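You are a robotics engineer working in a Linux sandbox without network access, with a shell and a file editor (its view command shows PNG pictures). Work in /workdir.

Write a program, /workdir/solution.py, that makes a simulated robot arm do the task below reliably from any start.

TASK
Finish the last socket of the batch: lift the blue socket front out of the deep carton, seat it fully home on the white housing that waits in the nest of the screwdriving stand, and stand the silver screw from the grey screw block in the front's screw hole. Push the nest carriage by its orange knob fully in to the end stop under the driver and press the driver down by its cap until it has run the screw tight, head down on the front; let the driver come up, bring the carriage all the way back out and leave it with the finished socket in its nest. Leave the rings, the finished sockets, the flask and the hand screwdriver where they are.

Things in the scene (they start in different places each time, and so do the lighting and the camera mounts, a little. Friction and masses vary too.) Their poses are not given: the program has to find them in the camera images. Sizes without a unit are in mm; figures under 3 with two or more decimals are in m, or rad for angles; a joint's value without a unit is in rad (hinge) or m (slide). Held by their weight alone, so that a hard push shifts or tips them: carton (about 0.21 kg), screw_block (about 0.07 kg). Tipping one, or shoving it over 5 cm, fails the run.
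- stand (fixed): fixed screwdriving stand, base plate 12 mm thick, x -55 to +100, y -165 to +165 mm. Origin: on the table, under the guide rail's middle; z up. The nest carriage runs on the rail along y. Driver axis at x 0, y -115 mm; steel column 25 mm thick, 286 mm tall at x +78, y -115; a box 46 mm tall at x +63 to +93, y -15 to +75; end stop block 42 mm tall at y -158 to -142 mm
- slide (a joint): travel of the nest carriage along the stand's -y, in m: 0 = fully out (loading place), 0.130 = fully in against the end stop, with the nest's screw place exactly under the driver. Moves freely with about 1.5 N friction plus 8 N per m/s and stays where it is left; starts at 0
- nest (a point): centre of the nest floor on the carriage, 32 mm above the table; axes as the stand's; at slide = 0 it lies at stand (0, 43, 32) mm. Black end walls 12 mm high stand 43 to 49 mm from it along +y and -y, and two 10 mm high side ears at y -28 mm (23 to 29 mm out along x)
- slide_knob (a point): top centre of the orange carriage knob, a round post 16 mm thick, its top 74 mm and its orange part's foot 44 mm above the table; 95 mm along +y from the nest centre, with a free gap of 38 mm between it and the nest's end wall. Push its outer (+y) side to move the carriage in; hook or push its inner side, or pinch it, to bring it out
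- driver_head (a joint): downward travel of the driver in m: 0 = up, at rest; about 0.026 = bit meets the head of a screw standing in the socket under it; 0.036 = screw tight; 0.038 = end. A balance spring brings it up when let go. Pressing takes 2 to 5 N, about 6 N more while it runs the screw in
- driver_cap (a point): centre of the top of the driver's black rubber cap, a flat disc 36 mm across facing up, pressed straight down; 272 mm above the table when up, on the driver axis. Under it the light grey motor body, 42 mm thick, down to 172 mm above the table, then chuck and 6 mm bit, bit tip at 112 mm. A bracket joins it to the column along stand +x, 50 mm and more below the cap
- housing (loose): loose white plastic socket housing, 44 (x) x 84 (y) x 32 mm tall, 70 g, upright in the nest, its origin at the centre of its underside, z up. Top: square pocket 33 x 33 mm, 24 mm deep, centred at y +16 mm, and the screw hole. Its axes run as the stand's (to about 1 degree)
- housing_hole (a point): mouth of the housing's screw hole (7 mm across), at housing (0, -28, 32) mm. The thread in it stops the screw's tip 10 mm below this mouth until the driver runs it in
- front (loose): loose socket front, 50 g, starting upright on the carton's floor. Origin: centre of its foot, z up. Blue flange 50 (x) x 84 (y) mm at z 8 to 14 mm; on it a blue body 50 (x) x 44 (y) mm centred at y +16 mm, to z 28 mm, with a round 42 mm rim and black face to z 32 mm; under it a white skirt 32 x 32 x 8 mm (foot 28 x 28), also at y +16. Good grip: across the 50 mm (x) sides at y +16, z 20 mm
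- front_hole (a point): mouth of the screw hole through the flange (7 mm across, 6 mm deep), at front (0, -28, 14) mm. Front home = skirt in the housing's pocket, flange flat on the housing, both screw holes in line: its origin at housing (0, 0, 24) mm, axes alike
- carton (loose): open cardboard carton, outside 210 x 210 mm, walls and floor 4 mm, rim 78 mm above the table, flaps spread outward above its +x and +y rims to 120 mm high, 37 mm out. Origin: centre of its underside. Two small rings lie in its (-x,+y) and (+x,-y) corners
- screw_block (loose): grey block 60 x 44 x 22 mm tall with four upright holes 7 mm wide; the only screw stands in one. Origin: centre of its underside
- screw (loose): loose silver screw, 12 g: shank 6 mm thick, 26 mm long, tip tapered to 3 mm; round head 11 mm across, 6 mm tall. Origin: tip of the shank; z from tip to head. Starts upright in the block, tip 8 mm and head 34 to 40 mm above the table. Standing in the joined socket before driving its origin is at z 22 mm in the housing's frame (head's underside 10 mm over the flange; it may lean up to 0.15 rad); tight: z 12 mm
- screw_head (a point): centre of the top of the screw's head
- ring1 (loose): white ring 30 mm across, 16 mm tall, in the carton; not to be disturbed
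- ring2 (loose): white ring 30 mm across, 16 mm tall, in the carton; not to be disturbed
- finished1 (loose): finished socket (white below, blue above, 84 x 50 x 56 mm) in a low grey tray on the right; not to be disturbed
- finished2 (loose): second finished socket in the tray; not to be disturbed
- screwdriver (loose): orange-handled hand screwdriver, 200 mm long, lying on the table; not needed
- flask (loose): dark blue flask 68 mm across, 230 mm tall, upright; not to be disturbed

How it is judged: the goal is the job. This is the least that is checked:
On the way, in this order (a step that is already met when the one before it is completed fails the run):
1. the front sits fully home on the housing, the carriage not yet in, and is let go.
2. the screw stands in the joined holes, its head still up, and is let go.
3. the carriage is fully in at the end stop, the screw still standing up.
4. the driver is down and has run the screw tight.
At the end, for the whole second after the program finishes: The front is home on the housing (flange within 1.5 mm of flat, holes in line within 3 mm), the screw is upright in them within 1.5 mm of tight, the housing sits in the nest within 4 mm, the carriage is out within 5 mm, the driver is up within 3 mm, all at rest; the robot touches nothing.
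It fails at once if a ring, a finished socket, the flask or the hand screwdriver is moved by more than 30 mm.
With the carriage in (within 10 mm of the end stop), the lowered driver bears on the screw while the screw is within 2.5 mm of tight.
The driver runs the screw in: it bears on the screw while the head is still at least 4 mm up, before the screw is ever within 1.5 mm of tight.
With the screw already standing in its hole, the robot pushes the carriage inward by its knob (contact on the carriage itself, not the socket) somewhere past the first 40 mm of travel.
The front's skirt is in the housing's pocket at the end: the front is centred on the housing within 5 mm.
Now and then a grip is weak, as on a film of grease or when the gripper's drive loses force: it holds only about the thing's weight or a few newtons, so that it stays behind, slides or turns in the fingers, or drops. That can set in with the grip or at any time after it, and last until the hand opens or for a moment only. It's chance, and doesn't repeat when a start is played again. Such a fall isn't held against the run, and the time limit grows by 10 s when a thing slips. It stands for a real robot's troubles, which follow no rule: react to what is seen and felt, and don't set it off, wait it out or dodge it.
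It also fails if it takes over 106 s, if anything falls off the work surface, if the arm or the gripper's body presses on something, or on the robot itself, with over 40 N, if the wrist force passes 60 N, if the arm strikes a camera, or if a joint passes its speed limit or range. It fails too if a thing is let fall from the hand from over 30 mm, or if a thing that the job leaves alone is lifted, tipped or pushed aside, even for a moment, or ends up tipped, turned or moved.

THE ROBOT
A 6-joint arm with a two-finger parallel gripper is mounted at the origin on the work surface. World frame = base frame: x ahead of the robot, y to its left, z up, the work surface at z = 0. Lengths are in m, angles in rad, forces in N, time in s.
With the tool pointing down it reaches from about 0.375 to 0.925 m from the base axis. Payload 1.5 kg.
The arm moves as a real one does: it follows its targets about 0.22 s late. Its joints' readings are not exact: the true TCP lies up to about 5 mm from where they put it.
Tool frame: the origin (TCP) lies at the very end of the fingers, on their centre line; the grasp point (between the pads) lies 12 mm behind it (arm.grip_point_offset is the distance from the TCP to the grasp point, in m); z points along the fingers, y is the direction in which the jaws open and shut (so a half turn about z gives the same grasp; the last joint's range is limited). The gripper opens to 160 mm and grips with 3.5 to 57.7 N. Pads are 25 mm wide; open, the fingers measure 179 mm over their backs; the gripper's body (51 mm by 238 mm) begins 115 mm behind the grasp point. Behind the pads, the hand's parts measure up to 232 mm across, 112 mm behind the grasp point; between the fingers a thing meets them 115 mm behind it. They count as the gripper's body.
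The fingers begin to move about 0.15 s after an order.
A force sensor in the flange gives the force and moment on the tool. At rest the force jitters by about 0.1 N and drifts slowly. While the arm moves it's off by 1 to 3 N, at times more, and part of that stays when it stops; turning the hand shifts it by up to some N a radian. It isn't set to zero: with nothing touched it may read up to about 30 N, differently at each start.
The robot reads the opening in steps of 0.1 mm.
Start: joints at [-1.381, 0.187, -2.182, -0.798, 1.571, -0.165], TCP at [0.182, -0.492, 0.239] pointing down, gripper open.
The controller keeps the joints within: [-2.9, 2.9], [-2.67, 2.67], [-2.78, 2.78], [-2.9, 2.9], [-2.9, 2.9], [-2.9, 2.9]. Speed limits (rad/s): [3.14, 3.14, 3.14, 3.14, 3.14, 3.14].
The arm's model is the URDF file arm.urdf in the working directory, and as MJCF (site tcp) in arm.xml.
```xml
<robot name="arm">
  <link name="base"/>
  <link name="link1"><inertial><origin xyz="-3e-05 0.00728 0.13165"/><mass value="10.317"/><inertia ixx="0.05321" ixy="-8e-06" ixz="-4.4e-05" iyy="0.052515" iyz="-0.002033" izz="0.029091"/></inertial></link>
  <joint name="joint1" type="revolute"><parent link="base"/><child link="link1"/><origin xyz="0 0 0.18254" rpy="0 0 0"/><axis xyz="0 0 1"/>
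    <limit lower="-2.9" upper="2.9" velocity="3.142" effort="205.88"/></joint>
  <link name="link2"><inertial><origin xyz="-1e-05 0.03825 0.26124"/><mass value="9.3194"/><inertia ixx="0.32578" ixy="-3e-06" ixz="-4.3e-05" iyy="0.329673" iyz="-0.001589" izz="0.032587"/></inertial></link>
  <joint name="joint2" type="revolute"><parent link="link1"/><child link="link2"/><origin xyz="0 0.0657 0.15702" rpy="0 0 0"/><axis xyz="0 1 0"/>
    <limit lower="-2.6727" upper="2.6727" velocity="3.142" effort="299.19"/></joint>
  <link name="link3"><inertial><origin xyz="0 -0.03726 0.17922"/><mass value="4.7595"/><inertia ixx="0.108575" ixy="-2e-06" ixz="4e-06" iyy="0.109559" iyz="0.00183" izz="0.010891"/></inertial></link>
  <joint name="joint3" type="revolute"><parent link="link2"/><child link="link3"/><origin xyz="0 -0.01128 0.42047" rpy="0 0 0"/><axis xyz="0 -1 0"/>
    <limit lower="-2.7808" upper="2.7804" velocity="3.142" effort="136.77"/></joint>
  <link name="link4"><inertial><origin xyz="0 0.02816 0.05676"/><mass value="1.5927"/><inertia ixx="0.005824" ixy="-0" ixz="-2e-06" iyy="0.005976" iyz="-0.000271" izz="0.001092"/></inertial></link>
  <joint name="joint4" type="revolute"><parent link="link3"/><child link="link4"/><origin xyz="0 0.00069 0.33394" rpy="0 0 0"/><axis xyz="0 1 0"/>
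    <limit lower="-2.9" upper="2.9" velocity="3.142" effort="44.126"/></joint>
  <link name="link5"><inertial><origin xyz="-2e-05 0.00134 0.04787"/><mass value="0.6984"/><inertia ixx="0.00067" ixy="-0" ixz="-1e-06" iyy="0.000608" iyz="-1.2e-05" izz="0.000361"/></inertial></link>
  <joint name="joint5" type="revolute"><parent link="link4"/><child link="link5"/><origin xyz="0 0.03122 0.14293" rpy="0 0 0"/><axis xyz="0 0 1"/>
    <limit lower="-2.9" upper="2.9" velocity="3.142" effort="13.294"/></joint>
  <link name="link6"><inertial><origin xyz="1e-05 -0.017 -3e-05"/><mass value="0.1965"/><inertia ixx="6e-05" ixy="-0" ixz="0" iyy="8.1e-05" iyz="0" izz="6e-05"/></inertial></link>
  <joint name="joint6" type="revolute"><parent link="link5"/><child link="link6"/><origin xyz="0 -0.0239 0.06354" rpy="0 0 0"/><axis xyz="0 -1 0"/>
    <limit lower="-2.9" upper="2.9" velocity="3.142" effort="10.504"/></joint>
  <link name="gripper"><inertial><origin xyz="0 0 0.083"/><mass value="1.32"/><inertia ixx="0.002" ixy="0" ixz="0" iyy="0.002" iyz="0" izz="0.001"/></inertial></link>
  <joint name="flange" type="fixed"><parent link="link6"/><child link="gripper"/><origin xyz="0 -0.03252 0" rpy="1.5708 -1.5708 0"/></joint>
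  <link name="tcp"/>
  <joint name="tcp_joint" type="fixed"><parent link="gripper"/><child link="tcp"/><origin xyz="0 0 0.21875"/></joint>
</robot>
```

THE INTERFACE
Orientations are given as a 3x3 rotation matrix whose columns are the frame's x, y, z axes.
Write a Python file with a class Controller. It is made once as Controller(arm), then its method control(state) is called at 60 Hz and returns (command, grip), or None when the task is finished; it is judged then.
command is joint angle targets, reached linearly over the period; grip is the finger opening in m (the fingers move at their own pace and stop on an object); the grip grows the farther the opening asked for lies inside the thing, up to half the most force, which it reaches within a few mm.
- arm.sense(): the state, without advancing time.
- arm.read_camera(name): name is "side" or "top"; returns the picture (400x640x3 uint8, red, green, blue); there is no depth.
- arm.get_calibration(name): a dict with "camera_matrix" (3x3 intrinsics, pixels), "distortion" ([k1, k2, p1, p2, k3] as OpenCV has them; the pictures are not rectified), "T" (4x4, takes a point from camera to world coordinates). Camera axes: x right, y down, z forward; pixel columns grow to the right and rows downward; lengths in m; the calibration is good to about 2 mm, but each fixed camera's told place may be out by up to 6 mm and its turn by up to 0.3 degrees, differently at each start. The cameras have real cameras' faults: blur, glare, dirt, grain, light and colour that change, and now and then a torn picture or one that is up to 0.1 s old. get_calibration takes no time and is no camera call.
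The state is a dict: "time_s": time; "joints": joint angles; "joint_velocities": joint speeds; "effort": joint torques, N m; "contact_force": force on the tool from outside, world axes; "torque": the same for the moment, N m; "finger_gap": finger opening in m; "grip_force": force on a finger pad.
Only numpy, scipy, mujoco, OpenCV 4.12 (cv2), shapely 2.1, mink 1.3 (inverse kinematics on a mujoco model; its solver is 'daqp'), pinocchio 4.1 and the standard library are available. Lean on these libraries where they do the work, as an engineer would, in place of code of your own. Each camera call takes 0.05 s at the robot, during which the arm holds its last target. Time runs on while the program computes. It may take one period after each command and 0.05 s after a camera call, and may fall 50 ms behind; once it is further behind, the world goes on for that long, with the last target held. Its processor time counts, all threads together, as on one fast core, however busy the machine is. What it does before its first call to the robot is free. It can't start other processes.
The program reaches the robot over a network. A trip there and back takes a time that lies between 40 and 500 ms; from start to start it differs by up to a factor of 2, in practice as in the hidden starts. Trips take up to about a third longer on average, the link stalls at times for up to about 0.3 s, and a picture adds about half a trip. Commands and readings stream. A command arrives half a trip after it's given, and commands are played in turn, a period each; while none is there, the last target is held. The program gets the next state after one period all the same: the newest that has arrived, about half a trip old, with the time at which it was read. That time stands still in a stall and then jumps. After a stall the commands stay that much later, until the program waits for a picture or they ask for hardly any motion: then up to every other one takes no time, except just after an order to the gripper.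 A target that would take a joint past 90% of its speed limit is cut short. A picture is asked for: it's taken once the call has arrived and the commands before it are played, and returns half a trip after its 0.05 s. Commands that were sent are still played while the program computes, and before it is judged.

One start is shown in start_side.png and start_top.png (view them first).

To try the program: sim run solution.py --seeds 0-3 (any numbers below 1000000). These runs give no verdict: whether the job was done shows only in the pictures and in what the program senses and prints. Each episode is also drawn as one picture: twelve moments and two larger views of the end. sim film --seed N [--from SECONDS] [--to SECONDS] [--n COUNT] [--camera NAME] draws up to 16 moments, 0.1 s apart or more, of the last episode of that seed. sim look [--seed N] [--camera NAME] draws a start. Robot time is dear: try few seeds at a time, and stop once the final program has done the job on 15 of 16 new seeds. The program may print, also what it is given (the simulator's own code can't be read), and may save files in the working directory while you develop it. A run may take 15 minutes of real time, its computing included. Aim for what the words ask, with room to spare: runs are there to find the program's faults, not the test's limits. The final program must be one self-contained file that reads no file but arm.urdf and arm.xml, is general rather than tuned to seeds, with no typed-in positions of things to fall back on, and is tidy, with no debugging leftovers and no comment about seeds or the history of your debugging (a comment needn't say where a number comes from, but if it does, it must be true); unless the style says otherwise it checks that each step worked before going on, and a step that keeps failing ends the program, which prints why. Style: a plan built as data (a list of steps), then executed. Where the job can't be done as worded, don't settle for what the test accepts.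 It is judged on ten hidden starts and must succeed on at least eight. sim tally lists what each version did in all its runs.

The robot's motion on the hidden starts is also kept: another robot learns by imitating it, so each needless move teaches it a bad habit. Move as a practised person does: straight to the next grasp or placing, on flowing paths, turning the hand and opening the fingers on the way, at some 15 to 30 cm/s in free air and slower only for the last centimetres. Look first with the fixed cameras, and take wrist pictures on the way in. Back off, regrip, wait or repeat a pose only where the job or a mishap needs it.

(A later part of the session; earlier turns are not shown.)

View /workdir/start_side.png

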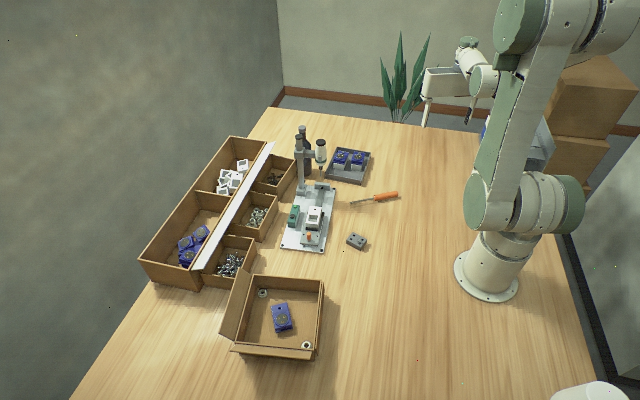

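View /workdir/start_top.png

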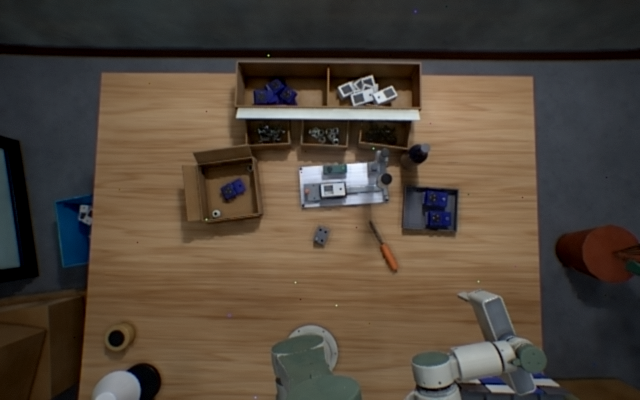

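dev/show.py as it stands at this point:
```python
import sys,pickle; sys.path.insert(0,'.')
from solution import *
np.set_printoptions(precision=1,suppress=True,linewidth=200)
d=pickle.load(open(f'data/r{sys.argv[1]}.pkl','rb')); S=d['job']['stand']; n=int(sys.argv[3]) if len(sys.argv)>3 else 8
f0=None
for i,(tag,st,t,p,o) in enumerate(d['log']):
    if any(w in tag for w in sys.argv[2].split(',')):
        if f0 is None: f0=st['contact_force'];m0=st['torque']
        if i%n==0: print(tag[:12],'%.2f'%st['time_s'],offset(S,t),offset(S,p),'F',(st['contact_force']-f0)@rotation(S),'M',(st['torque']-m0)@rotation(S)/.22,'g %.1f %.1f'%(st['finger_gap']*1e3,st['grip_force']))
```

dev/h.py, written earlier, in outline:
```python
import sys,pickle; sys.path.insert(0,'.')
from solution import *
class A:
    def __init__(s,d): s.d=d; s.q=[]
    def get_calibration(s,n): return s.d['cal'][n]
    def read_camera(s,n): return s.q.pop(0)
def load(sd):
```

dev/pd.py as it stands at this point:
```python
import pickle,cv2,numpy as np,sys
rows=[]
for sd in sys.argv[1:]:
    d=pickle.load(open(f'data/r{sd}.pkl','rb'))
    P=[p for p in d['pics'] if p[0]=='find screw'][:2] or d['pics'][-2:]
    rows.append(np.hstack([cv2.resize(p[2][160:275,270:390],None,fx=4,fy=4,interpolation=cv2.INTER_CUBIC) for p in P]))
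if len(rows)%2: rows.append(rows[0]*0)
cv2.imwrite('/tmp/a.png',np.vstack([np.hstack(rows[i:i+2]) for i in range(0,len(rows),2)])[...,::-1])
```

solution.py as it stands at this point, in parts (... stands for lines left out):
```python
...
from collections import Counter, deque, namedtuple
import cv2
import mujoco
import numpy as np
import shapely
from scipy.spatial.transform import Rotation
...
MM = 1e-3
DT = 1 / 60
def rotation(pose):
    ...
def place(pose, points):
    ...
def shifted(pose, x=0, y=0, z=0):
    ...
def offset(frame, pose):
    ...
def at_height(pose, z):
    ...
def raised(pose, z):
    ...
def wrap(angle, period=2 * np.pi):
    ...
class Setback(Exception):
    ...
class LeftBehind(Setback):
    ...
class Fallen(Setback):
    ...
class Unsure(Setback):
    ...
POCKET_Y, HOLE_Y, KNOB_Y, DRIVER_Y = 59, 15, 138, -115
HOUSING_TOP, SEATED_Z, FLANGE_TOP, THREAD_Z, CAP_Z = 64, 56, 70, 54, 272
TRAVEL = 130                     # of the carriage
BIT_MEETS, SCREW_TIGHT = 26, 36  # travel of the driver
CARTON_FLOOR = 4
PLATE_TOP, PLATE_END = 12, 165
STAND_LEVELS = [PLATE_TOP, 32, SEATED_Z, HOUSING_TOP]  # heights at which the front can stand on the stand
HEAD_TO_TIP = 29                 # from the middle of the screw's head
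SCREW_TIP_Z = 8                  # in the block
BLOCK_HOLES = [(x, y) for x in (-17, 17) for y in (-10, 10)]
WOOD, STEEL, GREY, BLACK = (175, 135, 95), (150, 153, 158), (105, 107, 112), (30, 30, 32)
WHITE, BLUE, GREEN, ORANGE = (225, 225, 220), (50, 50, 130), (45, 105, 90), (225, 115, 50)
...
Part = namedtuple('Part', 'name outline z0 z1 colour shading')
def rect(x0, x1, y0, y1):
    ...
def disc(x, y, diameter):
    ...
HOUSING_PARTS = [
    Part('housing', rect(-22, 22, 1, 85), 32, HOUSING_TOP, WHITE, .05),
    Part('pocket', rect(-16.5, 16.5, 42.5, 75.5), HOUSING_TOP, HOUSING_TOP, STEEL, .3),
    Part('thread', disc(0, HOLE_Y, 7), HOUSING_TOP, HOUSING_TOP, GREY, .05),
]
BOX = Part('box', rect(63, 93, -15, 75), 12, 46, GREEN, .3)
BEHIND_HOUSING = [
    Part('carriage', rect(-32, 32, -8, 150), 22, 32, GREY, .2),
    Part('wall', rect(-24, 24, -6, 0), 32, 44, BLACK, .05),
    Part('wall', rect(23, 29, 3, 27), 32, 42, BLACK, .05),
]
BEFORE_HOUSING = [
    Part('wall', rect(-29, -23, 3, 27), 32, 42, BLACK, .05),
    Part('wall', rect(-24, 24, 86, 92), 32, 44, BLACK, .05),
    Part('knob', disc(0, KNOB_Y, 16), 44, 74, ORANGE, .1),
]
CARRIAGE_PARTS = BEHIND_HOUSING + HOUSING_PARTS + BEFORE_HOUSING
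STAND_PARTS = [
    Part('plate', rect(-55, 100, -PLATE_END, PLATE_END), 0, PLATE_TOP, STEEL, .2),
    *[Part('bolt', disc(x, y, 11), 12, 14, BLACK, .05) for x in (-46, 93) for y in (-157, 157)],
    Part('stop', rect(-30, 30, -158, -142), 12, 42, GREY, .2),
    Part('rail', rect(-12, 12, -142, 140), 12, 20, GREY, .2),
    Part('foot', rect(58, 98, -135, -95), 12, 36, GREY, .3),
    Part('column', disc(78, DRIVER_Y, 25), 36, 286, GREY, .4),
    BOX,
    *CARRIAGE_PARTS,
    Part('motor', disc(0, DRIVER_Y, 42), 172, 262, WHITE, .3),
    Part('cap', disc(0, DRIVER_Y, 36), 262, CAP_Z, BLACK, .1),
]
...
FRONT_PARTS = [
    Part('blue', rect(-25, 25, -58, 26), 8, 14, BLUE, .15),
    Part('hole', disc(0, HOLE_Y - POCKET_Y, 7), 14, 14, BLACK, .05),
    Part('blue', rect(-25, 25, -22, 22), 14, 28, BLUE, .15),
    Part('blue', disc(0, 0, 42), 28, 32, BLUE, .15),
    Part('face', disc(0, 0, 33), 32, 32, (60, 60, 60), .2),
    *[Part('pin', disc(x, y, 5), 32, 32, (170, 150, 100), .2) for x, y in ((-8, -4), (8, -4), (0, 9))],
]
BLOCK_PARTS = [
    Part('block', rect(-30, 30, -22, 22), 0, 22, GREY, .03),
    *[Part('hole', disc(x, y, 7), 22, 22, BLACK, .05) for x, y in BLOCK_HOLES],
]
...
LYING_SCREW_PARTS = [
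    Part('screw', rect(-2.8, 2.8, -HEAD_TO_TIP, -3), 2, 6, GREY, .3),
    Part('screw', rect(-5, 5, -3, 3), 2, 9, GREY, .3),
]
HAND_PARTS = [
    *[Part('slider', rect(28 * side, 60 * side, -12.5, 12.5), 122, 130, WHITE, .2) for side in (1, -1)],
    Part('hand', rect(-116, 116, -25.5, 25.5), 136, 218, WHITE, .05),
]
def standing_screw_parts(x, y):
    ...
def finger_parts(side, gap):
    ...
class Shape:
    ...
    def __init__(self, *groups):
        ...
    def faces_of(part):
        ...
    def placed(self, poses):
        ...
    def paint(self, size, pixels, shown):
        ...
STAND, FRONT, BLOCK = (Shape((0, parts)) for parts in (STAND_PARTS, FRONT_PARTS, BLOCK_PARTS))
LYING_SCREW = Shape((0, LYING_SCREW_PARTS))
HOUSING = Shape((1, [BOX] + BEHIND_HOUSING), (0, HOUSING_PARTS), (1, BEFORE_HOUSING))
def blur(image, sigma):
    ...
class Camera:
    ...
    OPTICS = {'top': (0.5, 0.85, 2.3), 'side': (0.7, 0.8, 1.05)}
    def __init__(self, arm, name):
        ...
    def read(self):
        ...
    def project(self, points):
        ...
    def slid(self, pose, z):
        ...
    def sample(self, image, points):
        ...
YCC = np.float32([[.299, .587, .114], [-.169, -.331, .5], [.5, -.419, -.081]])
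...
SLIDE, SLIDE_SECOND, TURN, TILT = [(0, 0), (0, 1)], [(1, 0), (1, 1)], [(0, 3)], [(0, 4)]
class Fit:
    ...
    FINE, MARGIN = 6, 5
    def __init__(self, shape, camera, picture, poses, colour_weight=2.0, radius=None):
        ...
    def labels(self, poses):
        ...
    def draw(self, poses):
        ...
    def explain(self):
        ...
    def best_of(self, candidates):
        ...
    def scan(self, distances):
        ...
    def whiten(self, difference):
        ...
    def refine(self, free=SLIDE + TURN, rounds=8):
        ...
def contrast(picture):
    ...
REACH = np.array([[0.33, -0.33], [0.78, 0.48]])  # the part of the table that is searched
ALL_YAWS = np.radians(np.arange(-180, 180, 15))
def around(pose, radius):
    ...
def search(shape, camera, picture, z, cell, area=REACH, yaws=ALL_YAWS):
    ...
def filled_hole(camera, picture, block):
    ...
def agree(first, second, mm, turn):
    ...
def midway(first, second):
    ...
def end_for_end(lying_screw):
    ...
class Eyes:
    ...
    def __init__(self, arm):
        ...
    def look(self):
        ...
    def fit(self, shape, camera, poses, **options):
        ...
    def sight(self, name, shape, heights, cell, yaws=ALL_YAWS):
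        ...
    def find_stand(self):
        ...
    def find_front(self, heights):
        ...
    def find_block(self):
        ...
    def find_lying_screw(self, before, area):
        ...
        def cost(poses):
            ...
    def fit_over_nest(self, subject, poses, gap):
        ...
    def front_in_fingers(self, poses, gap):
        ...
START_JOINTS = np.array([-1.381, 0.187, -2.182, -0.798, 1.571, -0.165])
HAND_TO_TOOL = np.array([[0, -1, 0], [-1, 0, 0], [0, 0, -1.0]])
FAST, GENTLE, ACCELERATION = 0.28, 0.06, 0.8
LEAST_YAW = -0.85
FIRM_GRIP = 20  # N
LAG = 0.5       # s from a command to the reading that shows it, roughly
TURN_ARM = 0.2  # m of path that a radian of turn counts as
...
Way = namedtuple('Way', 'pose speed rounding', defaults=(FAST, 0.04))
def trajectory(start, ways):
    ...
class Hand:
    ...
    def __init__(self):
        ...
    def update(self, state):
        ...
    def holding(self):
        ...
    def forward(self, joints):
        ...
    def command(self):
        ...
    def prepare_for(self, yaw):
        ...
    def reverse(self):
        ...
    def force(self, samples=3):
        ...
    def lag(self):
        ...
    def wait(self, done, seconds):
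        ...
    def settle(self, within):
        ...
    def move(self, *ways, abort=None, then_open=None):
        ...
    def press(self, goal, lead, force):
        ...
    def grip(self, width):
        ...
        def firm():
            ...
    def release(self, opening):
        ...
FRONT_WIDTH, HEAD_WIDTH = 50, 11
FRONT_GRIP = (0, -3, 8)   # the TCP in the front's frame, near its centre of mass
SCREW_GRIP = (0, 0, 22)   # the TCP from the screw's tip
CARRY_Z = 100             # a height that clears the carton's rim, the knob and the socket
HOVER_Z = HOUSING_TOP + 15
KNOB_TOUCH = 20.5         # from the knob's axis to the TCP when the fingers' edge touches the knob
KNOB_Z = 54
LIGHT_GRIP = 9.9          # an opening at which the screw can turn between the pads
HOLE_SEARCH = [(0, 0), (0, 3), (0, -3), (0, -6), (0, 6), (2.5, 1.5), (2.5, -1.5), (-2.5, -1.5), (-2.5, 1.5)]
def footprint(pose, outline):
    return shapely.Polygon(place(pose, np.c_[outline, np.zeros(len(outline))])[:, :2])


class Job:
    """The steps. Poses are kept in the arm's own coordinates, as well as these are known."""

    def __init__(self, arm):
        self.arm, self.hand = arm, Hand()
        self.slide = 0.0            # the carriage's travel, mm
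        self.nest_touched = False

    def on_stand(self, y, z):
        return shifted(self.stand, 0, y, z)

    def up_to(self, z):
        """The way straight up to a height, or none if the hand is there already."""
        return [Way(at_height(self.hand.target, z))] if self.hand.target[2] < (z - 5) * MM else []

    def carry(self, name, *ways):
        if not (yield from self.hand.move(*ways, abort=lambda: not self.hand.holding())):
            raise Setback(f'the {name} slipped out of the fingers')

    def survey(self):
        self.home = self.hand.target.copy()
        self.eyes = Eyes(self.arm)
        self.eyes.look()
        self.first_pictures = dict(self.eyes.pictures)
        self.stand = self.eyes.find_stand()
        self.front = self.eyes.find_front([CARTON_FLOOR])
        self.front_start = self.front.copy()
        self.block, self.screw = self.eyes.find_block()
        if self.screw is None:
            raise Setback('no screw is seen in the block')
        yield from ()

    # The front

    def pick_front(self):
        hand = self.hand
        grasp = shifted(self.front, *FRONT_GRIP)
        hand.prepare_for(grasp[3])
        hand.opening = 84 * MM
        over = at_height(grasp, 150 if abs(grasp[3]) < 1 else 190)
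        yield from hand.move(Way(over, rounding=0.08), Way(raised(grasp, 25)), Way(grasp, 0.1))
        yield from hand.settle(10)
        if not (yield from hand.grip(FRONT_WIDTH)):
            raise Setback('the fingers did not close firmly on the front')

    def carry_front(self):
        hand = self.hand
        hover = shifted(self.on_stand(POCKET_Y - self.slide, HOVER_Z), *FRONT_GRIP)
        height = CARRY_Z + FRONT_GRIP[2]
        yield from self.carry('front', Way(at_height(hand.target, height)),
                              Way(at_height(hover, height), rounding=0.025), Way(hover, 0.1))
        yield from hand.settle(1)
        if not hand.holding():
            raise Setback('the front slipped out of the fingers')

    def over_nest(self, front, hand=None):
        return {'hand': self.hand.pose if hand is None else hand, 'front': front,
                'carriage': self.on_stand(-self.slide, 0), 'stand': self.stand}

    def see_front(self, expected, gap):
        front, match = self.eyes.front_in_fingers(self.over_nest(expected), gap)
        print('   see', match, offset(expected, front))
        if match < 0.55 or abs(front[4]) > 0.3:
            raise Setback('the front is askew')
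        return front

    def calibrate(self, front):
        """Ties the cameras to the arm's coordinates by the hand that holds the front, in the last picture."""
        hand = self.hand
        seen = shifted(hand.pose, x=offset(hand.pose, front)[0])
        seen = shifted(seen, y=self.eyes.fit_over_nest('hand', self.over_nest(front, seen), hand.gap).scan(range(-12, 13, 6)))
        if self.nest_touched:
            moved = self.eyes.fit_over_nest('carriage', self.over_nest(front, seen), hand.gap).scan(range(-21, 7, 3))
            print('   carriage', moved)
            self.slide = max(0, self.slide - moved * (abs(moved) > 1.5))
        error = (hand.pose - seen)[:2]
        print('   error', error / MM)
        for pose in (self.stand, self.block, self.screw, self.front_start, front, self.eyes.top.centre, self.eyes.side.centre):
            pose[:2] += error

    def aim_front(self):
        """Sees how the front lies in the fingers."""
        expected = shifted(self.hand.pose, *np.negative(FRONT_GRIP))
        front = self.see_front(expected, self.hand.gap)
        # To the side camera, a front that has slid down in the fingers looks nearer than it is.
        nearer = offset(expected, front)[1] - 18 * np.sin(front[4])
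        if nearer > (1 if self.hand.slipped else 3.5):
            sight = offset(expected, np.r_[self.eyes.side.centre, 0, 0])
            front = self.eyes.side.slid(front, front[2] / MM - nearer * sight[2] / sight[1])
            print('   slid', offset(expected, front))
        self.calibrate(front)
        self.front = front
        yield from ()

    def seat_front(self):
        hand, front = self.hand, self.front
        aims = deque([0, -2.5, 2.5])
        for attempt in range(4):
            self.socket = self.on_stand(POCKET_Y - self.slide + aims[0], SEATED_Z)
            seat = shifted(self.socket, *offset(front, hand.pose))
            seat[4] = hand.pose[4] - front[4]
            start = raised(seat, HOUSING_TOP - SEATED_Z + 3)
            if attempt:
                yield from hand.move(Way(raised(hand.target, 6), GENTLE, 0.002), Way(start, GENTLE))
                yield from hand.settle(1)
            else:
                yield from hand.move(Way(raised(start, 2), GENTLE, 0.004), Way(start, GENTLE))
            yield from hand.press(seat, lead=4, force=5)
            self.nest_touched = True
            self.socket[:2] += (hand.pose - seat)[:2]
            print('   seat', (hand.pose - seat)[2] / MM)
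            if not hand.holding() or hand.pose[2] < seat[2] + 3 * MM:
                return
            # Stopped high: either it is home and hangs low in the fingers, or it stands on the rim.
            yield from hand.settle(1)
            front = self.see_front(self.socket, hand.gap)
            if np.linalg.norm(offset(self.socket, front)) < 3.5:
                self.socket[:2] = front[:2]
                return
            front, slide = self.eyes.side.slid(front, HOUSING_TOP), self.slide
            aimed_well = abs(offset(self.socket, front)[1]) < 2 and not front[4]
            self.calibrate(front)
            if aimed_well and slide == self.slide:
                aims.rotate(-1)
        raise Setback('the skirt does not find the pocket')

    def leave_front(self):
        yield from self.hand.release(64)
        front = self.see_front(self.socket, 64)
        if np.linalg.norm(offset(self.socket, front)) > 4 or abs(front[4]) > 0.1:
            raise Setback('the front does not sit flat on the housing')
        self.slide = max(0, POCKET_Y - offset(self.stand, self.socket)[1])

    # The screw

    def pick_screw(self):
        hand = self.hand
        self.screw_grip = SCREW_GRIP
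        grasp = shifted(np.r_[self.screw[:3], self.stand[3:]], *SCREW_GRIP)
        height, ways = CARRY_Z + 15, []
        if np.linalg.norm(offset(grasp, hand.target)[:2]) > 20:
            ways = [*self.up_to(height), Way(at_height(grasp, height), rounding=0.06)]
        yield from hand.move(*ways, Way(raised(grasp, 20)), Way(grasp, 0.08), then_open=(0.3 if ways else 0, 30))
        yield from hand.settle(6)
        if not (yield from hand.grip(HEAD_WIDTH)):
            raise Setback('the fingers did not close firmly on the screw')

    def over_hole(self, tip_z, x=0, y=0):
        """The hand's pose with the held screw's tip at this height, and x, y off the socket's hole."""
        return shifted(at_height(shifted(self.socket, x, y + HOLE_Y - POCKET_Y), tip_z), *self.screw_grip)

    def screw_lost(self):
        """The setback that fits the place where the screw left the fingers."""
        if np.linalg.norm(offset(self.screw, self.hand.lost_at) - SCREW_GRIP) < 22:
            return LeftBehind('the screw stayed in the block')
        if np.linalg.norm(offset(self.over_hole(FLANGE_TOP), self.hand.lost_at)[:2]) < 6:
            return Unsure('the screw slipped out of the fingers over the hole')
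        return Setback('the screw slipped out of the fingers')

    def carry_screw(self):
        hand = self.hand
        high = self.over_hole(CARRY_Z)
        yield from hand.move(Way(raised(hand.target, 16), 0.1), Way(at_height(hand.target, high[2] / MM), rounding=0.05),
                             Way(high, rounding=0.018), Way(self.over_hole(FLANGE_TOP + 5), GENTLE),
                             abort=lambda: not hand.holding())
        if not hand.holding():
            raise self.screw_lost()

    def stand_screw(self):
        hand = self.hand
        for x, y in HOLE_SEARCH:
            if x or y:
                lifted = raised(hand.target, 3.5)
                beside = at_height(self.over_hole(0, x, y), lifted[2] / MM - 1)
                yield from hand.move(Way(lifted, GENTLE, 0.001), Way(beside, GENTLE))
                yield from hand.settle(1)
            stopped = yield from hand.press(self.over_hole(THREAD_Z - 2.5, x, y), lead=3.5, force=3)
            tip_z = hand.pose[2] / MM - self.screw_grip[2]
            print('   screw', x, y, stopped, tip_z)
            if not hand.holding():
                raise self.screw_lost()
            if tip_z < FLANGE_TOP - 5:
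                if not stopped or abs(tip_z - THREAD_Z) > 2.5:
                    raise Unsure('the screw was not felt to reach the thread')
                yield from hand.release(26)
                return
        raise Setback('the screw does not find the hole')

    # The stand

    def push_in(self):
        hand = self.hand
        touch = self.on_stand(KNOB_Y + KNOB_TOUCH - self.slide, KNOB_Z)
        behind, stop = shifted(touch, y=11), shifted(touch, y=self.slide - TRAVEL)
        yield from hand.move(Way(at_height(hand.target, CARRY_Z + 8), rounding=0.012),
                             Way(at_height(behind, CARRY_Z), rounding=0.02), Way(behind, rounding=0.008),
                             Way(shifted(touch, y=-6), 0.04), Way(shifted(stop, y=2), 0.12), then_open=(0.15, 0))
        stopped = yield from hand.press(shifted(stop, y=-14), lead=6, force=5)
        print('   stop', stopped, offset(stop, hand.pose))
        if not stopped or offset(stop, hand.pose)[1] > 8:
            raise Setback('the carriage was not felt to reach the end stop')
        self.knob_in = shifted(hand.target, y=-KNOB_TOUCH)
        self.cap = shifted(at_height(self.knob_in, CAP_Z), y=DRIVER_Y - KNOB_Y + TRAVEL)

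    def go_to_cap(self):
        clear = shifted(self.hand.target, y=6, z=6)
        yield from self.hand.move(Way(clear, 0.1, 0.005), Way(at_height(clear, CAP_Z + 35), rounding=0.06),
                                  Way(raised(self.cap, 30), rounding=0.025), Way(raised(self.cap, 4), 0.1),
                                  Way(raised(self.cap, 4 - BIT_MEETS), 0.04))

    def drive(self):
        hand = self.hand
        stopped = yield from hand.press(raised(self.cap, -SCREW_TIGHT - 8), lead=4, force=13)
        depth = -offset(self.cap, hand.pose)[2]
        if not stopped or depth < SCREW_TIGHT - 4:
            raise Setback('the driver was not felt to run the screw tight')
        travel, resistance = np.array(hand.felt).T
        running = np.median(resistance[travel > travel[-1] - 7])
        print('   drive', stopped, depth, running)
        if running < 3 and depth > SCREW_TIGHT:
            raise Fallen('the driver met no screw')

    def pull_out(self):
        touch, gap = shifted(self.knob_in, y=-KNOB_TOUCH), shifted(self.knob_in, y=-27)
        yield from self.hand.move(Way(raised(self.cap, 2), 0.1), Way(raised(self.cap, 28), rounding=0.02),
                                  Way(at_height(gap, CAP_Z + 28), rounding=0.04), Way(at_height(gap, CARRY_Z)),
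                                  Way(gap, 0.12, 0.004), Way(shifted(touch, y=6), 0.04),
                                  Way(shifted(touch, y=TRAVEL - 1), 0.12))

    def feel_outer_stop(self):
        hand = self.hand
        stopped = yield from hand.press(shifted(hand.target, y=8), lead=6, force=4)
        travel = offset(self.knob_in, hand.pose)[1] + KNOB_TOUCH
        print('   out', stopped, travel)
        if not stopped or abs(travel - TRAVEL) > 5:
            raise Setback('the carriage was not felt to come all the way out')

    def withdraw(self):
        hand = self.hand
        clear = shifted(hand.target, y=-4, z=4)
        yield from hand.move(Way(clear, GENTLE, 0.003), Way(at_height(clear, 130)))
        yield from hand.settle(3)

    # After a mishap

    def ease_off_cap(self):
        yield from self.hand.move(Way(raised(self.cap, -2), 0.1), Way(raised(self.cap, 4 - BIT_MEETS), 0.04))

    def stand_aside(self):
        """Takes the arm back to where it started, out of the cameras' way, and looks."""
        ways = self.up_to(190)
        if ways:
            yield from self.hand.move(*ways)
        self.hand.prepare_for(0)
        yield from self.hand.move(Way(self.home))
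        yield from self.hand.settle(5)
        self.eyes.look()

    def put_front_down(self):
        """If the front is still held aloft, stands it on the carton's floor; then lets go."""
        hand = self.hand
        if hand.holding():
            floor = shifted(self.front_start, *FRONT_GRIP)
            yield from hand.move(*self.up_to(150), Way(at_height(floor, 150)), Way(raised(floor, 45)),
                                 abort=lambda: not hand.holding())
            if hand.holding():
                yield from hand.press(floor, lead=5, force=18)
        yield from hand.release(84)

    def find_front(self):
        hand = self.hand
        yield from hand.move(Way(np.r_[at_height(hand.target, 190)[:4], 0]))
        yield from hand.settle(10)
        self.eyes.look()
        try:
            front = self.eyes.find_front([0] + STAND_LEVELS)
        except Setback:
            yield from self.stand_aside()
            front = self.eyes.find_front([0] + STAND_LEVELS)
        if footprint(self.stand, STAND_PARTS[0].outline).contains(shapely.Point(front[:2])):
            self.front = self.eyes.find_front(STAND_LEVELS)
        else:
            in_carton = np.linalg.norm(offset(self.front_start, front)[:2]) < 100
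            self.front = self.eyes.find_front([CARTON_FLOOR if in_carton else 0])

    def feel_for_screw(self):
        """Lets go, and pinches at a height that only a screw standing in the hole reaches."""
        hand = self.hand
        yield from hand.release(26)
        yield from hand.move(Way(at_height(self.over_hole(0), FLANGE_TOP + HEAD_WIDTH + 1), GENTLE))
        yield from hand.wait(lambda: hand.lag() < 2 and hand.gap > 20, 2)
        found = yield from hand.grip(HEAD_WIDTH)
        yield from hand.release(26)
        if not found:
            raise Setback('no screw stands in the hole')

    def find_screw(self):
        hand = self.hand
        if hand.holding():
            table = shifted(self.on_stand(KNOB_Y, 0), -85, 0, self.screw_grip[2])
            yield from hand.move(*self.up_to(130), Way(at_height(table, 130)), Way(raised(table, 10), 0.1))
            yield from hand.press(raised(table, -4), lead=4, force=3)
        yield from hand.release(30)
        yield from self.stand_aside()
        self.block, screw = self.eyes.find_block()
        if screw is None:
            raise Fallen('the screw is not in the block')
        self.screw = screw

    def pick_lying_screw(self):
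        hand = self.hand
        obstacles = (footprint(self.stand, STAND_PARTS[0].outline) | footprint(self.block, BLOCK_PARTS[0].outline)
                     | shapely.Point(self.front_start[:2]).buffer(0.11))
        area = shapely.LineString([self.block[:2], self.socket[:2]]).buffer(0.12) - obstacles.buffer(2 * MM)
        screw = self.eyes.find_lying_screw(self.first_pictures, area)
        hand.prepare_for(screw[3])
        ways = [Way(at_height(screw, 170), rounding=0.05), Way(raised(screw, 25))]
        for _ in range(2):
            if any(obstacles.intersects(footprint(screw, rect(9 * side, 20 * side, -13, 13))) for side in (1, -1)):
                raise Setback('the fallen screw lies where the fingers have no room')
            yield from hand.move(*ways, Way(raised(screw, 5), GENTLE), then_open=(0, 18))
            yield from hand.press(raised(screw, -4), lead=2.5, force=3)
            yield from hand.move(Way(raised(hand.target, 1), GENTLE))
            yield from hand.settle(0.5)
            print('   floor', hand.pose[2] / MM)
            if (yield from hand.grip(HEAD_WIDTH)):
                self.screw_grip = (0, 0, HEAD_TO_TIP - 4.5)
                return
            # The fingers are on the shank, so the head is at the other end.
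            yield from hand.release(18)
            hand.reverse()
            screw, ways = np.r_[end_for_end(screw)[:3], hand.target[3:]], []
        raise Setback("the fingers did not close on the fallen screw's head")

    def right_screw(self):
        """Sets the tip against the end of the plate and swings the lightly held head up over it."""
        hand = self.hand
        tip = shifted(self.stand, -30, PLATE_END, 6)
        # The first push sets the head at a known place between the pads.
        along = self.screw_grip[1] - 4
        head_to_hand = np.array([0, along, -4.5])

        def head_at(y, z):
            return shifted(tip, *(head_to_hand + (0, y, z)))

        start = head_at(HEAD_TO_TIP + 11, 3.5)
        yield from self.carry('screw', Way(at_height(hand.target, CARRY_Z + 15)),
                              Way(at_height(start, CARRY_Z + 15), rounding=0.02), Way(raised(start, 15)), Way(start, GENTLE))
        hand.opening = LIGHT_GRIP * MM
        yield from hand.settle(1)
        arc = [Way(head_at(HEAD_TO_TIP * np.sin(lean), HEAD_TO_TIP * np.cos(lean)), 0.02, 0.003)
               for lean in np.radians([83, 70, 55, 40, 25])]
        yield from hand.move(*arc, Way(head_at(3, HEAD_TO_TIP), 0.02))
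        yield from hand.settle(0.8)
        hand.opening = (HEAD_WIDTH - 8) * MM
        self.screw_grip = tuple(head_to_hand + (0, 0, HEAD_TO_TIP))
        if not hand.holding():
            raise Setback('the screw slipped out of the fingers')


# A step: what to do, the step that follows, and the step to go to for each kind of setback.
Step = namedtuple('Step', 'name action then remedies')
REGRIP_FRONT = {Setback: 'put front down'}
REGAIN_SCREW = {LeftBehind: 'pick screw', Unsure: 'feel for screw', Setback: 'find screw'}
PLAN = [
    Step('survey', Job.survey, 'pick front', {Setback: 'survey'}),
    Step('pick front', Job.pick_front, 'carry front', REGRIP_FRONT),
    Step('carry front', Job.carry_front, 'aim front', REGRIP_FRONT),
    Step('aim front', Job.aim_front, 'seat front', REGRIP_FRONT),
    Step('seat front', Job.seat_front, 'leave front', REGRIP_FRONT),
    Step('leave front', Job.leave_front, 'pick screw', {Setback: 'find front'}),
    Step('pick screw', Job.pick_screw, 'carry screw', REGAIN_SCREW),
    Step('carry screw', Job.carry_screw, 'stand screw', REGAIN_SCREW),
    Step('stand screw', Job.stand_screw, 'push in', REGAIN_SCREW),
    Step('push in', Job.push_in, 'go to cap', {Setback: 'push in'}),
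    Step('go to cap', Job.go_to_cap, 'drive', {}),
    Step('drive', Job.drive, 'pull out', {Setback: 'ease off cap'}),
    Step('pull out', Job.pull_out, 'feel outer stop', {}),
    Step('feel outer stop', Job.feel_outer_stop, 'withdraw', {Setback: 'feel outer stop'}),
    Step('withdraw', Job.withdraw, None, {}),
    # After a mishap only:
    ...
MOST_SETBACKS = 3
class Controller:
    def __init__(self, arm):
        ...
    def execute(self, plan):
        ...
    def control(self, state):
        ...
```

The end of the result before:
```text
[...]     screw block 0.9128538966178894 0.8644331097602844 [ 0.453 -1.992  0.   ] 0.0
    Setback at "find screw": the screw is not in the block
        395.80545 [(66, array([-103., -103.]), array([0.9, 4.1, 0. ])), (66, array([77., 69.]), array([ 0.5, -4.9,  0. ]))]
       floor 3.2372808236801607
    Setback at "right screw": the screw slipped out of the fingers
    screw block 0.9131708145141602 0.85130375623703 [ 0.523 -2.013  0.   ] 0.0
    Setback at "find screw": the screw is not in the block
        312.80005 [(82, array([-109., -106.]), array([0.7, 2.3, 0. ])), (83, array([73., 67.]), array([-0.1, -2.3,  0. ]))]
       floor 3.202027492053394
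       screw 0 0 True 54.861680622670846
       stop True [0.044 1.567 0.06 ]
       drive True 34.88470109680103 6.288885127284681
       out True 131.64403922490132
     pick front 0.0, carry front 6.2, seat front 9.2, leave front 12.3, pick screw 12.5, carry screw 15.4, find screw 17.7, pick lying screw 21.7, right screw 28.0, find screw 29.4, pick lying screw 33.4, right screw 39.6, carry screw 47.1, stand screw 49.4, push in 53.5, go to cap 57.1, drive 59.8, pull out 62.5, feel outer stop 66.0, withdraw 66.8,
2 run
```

```bash
cd /workdir && python dev/show.py 22 'pick lying,right' 10 | sed -n '18,200p'; python dev/show.py 23 'pick lying,right' 8 | sed -n '38,62p'; sim film --seed 22 --from 30 --to 40 --n 16 --camera side
```

```text
pick lying s 26.73 [-92.4  31.8   5.6] [-89.5  30.8  61.8] F [ 2.8  1.1 -0.5] M [ 0.9 -0.7 -0. ] g 18.0 0.0
pick lying s 26.88 [-92.4  31.8   4.7] [-91.7  31.8  29.3] F [ 0.8  1.6 -0.6] M [ 0.8 -0.7  0. ] g 18.0 0.0
pick lying s 27.06 [-92.4  31.8   3.8] [-91.4  31.8  11.1] F [ 0.9  1.3 -0.5] M [ 0.8 -0.7  0. ] g 18.0 0.0
pick lying s 27.23 [-92.4  31.8   3. ] [-91.3  31.7   6.5] F [ 0.8  0.8 -0.4] M [ 0.9 -0.6  0. ] g 18.0 0.0
pick lying s 27.41 [-92.4  31.8   2.5] [-91.2  31.7   5.3] F [0.9 1.1 0.1] M [ 0.8 -0.7 -0. ] g 18.0 0.0
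pick lying s 27.57 [-92.4  31.8   2. ] [-91.7  31.9   3.9] F [0.8 0.9 0.3] M [ 0.8 -0.7  0. ] g 18.0 0.0
pick lying s 27.73 [-92.4  31.8   1.1] [-92.1  32.1   2.9] F [ 0.9  1.3 -0.4] M [ 0.9 -0.7  0.1] g 18.0 0.0
pick lying s 27.91 [-92.4  31.8   2.7] [-92.1  32.1   2.7] F [-2.1  2.2  5.2] M [1.9 2.3 0.2] g 18.0 2.8
pick lying s 28.07 [-92.4  31.8   3.7] [-92.1  32.    2.6] F [-8.2  4.4 16.8] M [4.3 8.7 0.2] g 17.9 8.4
pick lying s 28.24 [-92.4  31.8   3.7] [-92.1  32.    2.6] F [-10.6   5.3  20.5] M [ 5.4 11.6  0.2] g 17.9 10.2
pick lying s 28.40 [-92.4  31.8   3.7] [-92.1  32.1   2.8] F [ 0.6  1.3 -0.1] M [ 1.  -0.6  0.1] g 18.0 0.0
pick lying s 28.57 [-92.4  31.8   3.7] [-92.1  31.9   3.3] F [ 0.4  0.9 -0. ] M [ 0.8 -0.7  0. ] g 18.0 0.0
pick lying s 28.72 [-92.4  31.8   3.7] [-92.1  31.8   3.6] F [ 0.9  0.9 -0.1] M [ 0.9 -0.7  0. ] g 18.0 0.0
pick lying s 28.90 [-92.4  31.8   3.7] [-92.2  31.7   3.7] F [ 1.5  0.6 -0.5] M [ 0.9 -0.6  0. ] g 18.0 0.0
right screw 29.70 [-92.4  31.8   3.8] [-92.4  31.8   3.7] F [0.8 1.1 0. ] M [ 0.9 -0.7  0. ] g 9.6 28.8
right screw 29.89 [-92.4  31.8  13.1] [-92.4  31.8   3.7] F [ 0.8  0.8 -0.5] M [ 0.8 -0.6  0.1] g 9.6 28.8
right screw 30.07 [-92.4  31.8  44.1] [-92.4  31.8   3.7] F [0.8 0.9 0.3] M [ 0.8 -0.7  0.1] g 9.6 28.9
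right screw 30.23 [-92.3  32.1  85.8] [-93.3  32.1   6.1] F [ 0.7  0.3 -1.6] M [ 0.9 -0.6  0. ] g 9.6 28.8
right screw 30.37 [-91.   35.7 108.6] [-93.8  32.3  19.9] F [ 0.2  0.7 -1. ] M [ 0.9 -0.7  0.1] g 9.6 28.8
right screw 30.55 [-87.9  44.1 115. ] [-92.7  31.9  58.2] F [ 1.2  1.8 -0.5] M [ 0.9 -0.6  0.1] g 9.6 28.9
right screw 30.73 [-83.5  55.8 115. ] [-91.9  32.7  95.4] F [-0.1  0.1  0.3] M [ 0.7 -0.5 -0.1] g 9.6 28.8
right screw 30.87 [-79.1  67.7 115. ] [-90.7  36.7 109.7] F [-0.1  0.1  0. ] M [ 0.6 -0.3 -0.1] g 9.6 28.8
right screw 31.06 [-74.7  79.7 115. ] [-88.   47.8 114.8] F [ 2.5 -0.6 -0.9] M [ 0.2 -0.1 -0.1] g 9.6 28.8
right screw 31.20 [-70.3  91.7 115. ] [-84.9  57.6 115.2] F [ 0.8 -0.7 -1.2] M [-0.3  0.  -0.2] g 9.6 28.8
right screw 31.39 [-65.9 103.6 115. ] [-79.6  71.2 116. ] F [1.3 0.4 0.1] M [-0.8  0.  -0.1] g 9.6 28.8
right screw 31.54 [-61.5 115.6 115. ] [-75.7  81.9 115.9] F [ 2.4 -0.7  0. ] M [-1.3 -0.   0. ] g 9.6 28.8
right screw 31.73 [-57.1 127.5 115. ] [-70.9  95.  115.9] F [ 2.1 -1.6  0.2] M [-2.  -0.3  0.2] g 9.6 28.8
right screw 31.90 [-52.7 139.5 115. ] [-66.3 107.5 115.8] F [ 1.5 -0.9 -1. ] M [-2.4 -0.5  0.4] g 9.6 28.8
right screw 32.07 [-48.3 151.5 115. ] [-61.9 119.4 115.8] F [ 2.  -0.9 -0.2] M [-2.8 -0.9  0.8] g 9.6 28.8
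right screw 32.23 [-43.9 163.4 115. ] [-57.8 130.7 115.7] F [ 3.4 -2.3  0. ] M [-3.  -1.4  1. ] g 9.6 28.8
right screw 32.38 [-39.4 175.4 115. ] [-53.6 142.  115.7] F [ 4.2 -1.3 -0.6] M [-3.3 -1.9  1.3] g 9.6 28.8
right screw 32.56 [-35.1 187.2 115. ] [-49.  154.5 115.6] F [ 4.  -0.9  0.5] M [-3.2 -2.5  1.6] g 9.6 28.8
right screw 32.73 [-31.6 196.6 114.6] [-44.7 166.4 115.6] F [ 2.4  1.1 -0.7] M [-3.1 -3.   1.9] g 9.6 28.8
right screw 32.88 [-30.2 200.6 103.9] [-40.5 177.7 115.5] F [ 3.7  0.4 -1.8] M [-2.9 -3.5  2.2] g 9.6 28.8
right screw 33.07 [-30.  201.   72.9] [-36.  189.7 115.4] F [ 4.1  0.3 -0.2] M [-2.7 -3.9  2.5] g 9.6 28.8
right screw 33.23 [-30.  201.   32.1] [-33.2 196.6 111.8] F [ 3.   2.4 -0. ] M [-2.3 -4.1  2.5] g 9.6 28.8
right screw 33.38 [-30.  201.   10.9] [-30.2 199.3  96.1] F [4.9 2.1 0.8] M [-2.3 -4.3  2.5] g 9.6 28.8
right screw 33.54 [-30. 201.   5.] [-29.7 199.8  62.7] F [ 5.   1.4 -1.9] M [-2.3 -4.3  2.5] g 9.6 28.9
right screw 33.73 [-30. 201.   5.] [-32.9 199.8  23.6] F [ 3.8  2.2 -0.3] M [-2.2 -4.3  2.4] g 9.6 28.8
right screw 33.88 [-30. 201.   5.] [-32.4 199.9   9.9] F [ 3.7  1.8 -1.4] M [-2.4 -4.3  2.4] g 9.6 28.9
right screw 34.06 [-30. 201.   5.] [-30.  200.6   6.9] F [3.2 2.2 0.3] M [-2.2 -4.2  2.5] g 10.1 12.4
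right screw 34.23 [-30. 201.   5.] [-29.6 200.9   6.2] F [3.3 2.2 0.1] M [-2.3 -4.3  2.4] g 10.2 11.0
right screw 34.39 [-30.  200.2   5. ] [-29.8 201.    5.5] F [3.4 1.7 0.3] M [-2.3 -4.2  2.5] g 10.2 11.0
right screw 34.56 [-30.  196.9   5. ] [-29.9 201.    5.2] F [3.5 1.6 0.2] M [-2.3 -4.2  2.5] g 10.2 11.0
right screw 34.72 [-30.  193.6   5. ] [-29.9 201.    5.1] F [ 3.8  2.  -0.2] M [-2.3 -4.3  2.4] g 10.2 11.0
right screw 34.88 [-30.  190.5   5.8] [-29.5 199.    5.3] F [ 3.7  1.8 -0.2] M [-2.3 -4.3  2.4] g 10.2 11.0
right screw 35.07 [-30.  188.9   8.6] [-29.6 195.2   5.1] F [ 3.8  1.9 -0. ] M [-2.4 -4.3  2.4] g 10.2 11.0
right screw 35.22 [-30.  187.9  11.8] [-30.1 192.3   4.9] F [ 4.   1.9 -0.2] M [-2.2 -4.3  2.3] g 10.2 11.0
right screw 35.40 [-30.  186.5  14.8] [-29.9 189.7   7.1] F [ 3.9  2.1 -1.3] M [-2.4 -4.4  2.4] g 10.2 11.0
right screw 35.57 [-30.  184.8  17.7] [-29.8 188.5  10.3] F [ 3.8  2.3 -0.6] M [-2.3 -4.4  2.4] g 10.2 11.0
right screw 35.73 [-30.  182.8  20.3] [-29.9 187.4  13.4] F [ 3.6  2.3 -0.7] M [-1.8 -4.3  2.4] g 10.2 11.0
right screw 35.88 [-30.  180.5  22.7] [-30.  185.8  16. ] F [ 3.9  2.3 -1.3] M [-2.4 -4.4  2.4] g 10.2 11.0
right screw 36.07 [-30.  177.9  24.8] [-30.  183.7  19. ] F [ 3.8  1.7 -1.2] M [-2.4 -4.4  2.5] g 10.2 11.0
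right screw 36.23 [-30.  175.1  26.6] [-30.  181.6  21.5] F [ 4.   2.5 -1.1] M [-2.3 -4.4  2.4] g 10.2 11.0
right screw 36.39 [-30.  172.1  28. ] [-30.  179.3  23.6] F [ 3.5  1.9 -0.8] M [-2.4 -4.4  2.4] g 10.2 11.0
right screw 36.57 [-30.  168.9  29.1] [-30.  176.4  25.7] F [3.6 2.  0.2] M [-2.3 -4.4  2.4] g 10.2 11.0
right screw 36.73 [-30.  165.7  30. ] [-30.  173.7  27.2] F [ 3.3  2.  -0.4] M [-2.3 -4.3  2.5] g 10.2 11.0
right screw 36.89 [-30.  164.   30.5] [-30.  171.7  28.4] F [ 3.9  4.4 -0.5] M [-0.2 -4.5  2.4] g 10.2 11.0
right screw 37.07 [-30.  164.   30.5] [-30.1 167.9  29.4] F [ 3.5  4.1 -0. ] M [-0.3 -4.3  2.4] g 10.2 11.0
right screw 37.23 [-30.  164.   30.5] [-30.1 164.9  30.2] F [ 3.3  3.7 -0.5] M [-0.6 -4.2  2.3] g 10.2 11.0
pick lying s 27.58 [-87.7  22.9   3.6] [-87.4  22.8   3.2] F [-3.4  3.6 -0.1] M [ 0.  -0.3  1.1] g 18.0 0.0
pick lying s 27.72 [-87.7  22.9   3.6] [-87.4  22.7   3.5] F [-3.5  3.9  0.7] M [-0.  -0.3  1.1] g 18.0 0.0
pick lying s 27.84 [-87.7  22.9   3.6] [-87.3  22.7   3.7] F [-3.7  3.8  0.2] M [ 0.  -0.4  1.1] g 18.0 0.0
pick lying s 27.95 [-87.7  22.9   3.6] [-87.4  22.7   3.7] F [-3.4  3.7  0.3] M [ 0.  -0.4  1.1] g 13.6 0.0
right screw 28.68 [-87.7  22.9   5.3] [-87.8  22.8   3.6] F [-3.2  3.4  0.4] M [ 0.  -0.3  1. ] g 10.8 0.8
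right screw 28.82 [-87.7  22.9  17.5] [-87.7  22.8   3.6] F [-3.3  3.5 -0.1] M [-0.  -0.3  1.1] g 10.8 0.8
right screw 28.95 [-87.7  22.9  44.1] [-87.8  22.8   3.6] F [-3.   3.4 -0.3] M [-0.  -0.4  1.1] g 10.8 0.8
right screw 29.09 [-87.7  23.   78.6] [-88.8  22.9   6. ] F [-2.5  4.  -1.2] M [-0.1 -0.4  1.1] g 10.8 0.8
right screw 29.23 [-86.9  25.6  99.1] [-89.1  23.   18.6] F [-4.   3.5 -0.6] M [-0.  -0.4  1.1] g 4.2 0.0
right screw 29.35 [-86.4  26.9 103.2] [-88.9  23.   42.1] F [-5.   3.6 -1.5] M [-0.  -0.3  1.1] g 3.0 0.0
pick lying s 34.27 [-373.5 -444.6  237.7] [-376.2 -449.1  238.3] F [0.5 1.3 0.2] M [ 0.2 -0.1  0. ] g 30.0 0.0
pick lying s 34.41 [-367.4 -434.8  236.3] [-376.2 -449.1  238.3] F [ 0.5  1.3 -0.3] M [ 0.2 -0.1 -0. ] g 30.0 0.0
pick lying s 34.54 [-354.1 -413.1  233.1] [-376.2 -449.   238.3] F [0.2 0.5 0.7] M [-0.1  0.   0. ] g 22.6 0.0
pick lying s 34.66 [-336.  -383.8  228.8] [-374.1 -445.   237.3] F [-0.9  0.6 -0.5] M [ 0.  -0.1  0. ] g 18.4 0.0
pick lying s 34.81 [-317.5 -353.8  224.4] [-366.6 -433.4  235.9] F [-1.2  0.5  1.5] M [-0.2  0.2  0. ] g 18.0 0.0
pick lying s 34.94 [-299.  -323.8  220.1] [-353.1 -412.2  233. ] F [-1.7  0.1 -0.4] M [-0.  -0.   0.1] g 18.0 0.0
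pick lying s 35.08 [-280.6 -293.8  215.7] [-335.9 -384.7  229.2] F [0.2 0.1 0.5] M [ 0.1 -0.1  0.2] g 18.0 0.0
pick lying s 35.21 [-262.1 -263.8  211.3] [-317.7 -355.5  225.1] F [0.6 0.2 1.4] M [ 0.2 -0.2  0.3] g 18.0 0.0
pick lying s 35.33 [-243.6 -233.9  206.9] [-301.5 -329.5  221.4] F [0.5 1.5 0.3] M [ 0.1 -0.2  0.4] g 18.0 0.0
pick lying s 35.48 [-225.2 -203.9  202.5] [-280.8 -295.9  216.7] F [-1.9  2.8  0.9] M [ 0.1 -0.1  0.6] g 18.0 0.0
pick lying s 35.61 [-206.7 -173.9  198.2] [-262.4 -266.   212.5] F [-2.3  3.  -0.9] M [ 0.  -0.   0.6] g 18.0 0.0
pick lying s 35.73 [-188.2 -143.9  193.8] [-244.9 -238.2  209. ] F [-1.7  1.7 -3.5] M [ 0.1 -0.2  0.7] g 18.0 0.0
pick lying s 35.88 [-169.7 -113.9  189.4] [-225.3 -206.3  204.4] F [-1.   2.6  0.4] M [ 0.1 -0.2  0.8] g 18.0 0.0
pick lying s 36.00 [-151.3  -83.9  185. ] [-208.1 -178.2  200.3] F [-2.7  1.4  0.4] M [ 0.  -0.3  0.8] g 18.0 0.0
pick lying s 36.11 [-132.8  -53.9  180.7] [-194.  -153.3  195.9] F [-0.8  2.4  0.5] M [ 0.1 -0.2  0.8] g 18.0 0.0
picture: /workdir/pics/part_1_22.png
```

```bash
cd /workdir && cat > dev/h12.py <<'E'
from h import *
rows=[]
for sd in sys.argv[1:]:
    d,a,e=load(sd); row=[]
    for tag,n,pic,st,k in d['pics']:
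        if n=='side' and tag in('right screw','carry screw'):
            P=d['log'][k-1][2]
            u=np.int32(e.side.project(P[:3])); im=cv2.resize(pic[u[1]-28:u[1]+28,u[0]-28:u[0]+28,::-1],None,fx=7,fy=7,interpolation=cv2.INTER_CUBIC); cv2.putText(im,sd+tag,(2,15),0,.6,(255,0,0)); row.append(im)
    while len(row)<5: row.append(row[0]*0)
    rows.append(np.hstack(row[:5]))
cv2.imwrite('/tmp/a.png',np.vstack(rows))
E
python dev/h12.py 22 23
```

View /tmp/a.png

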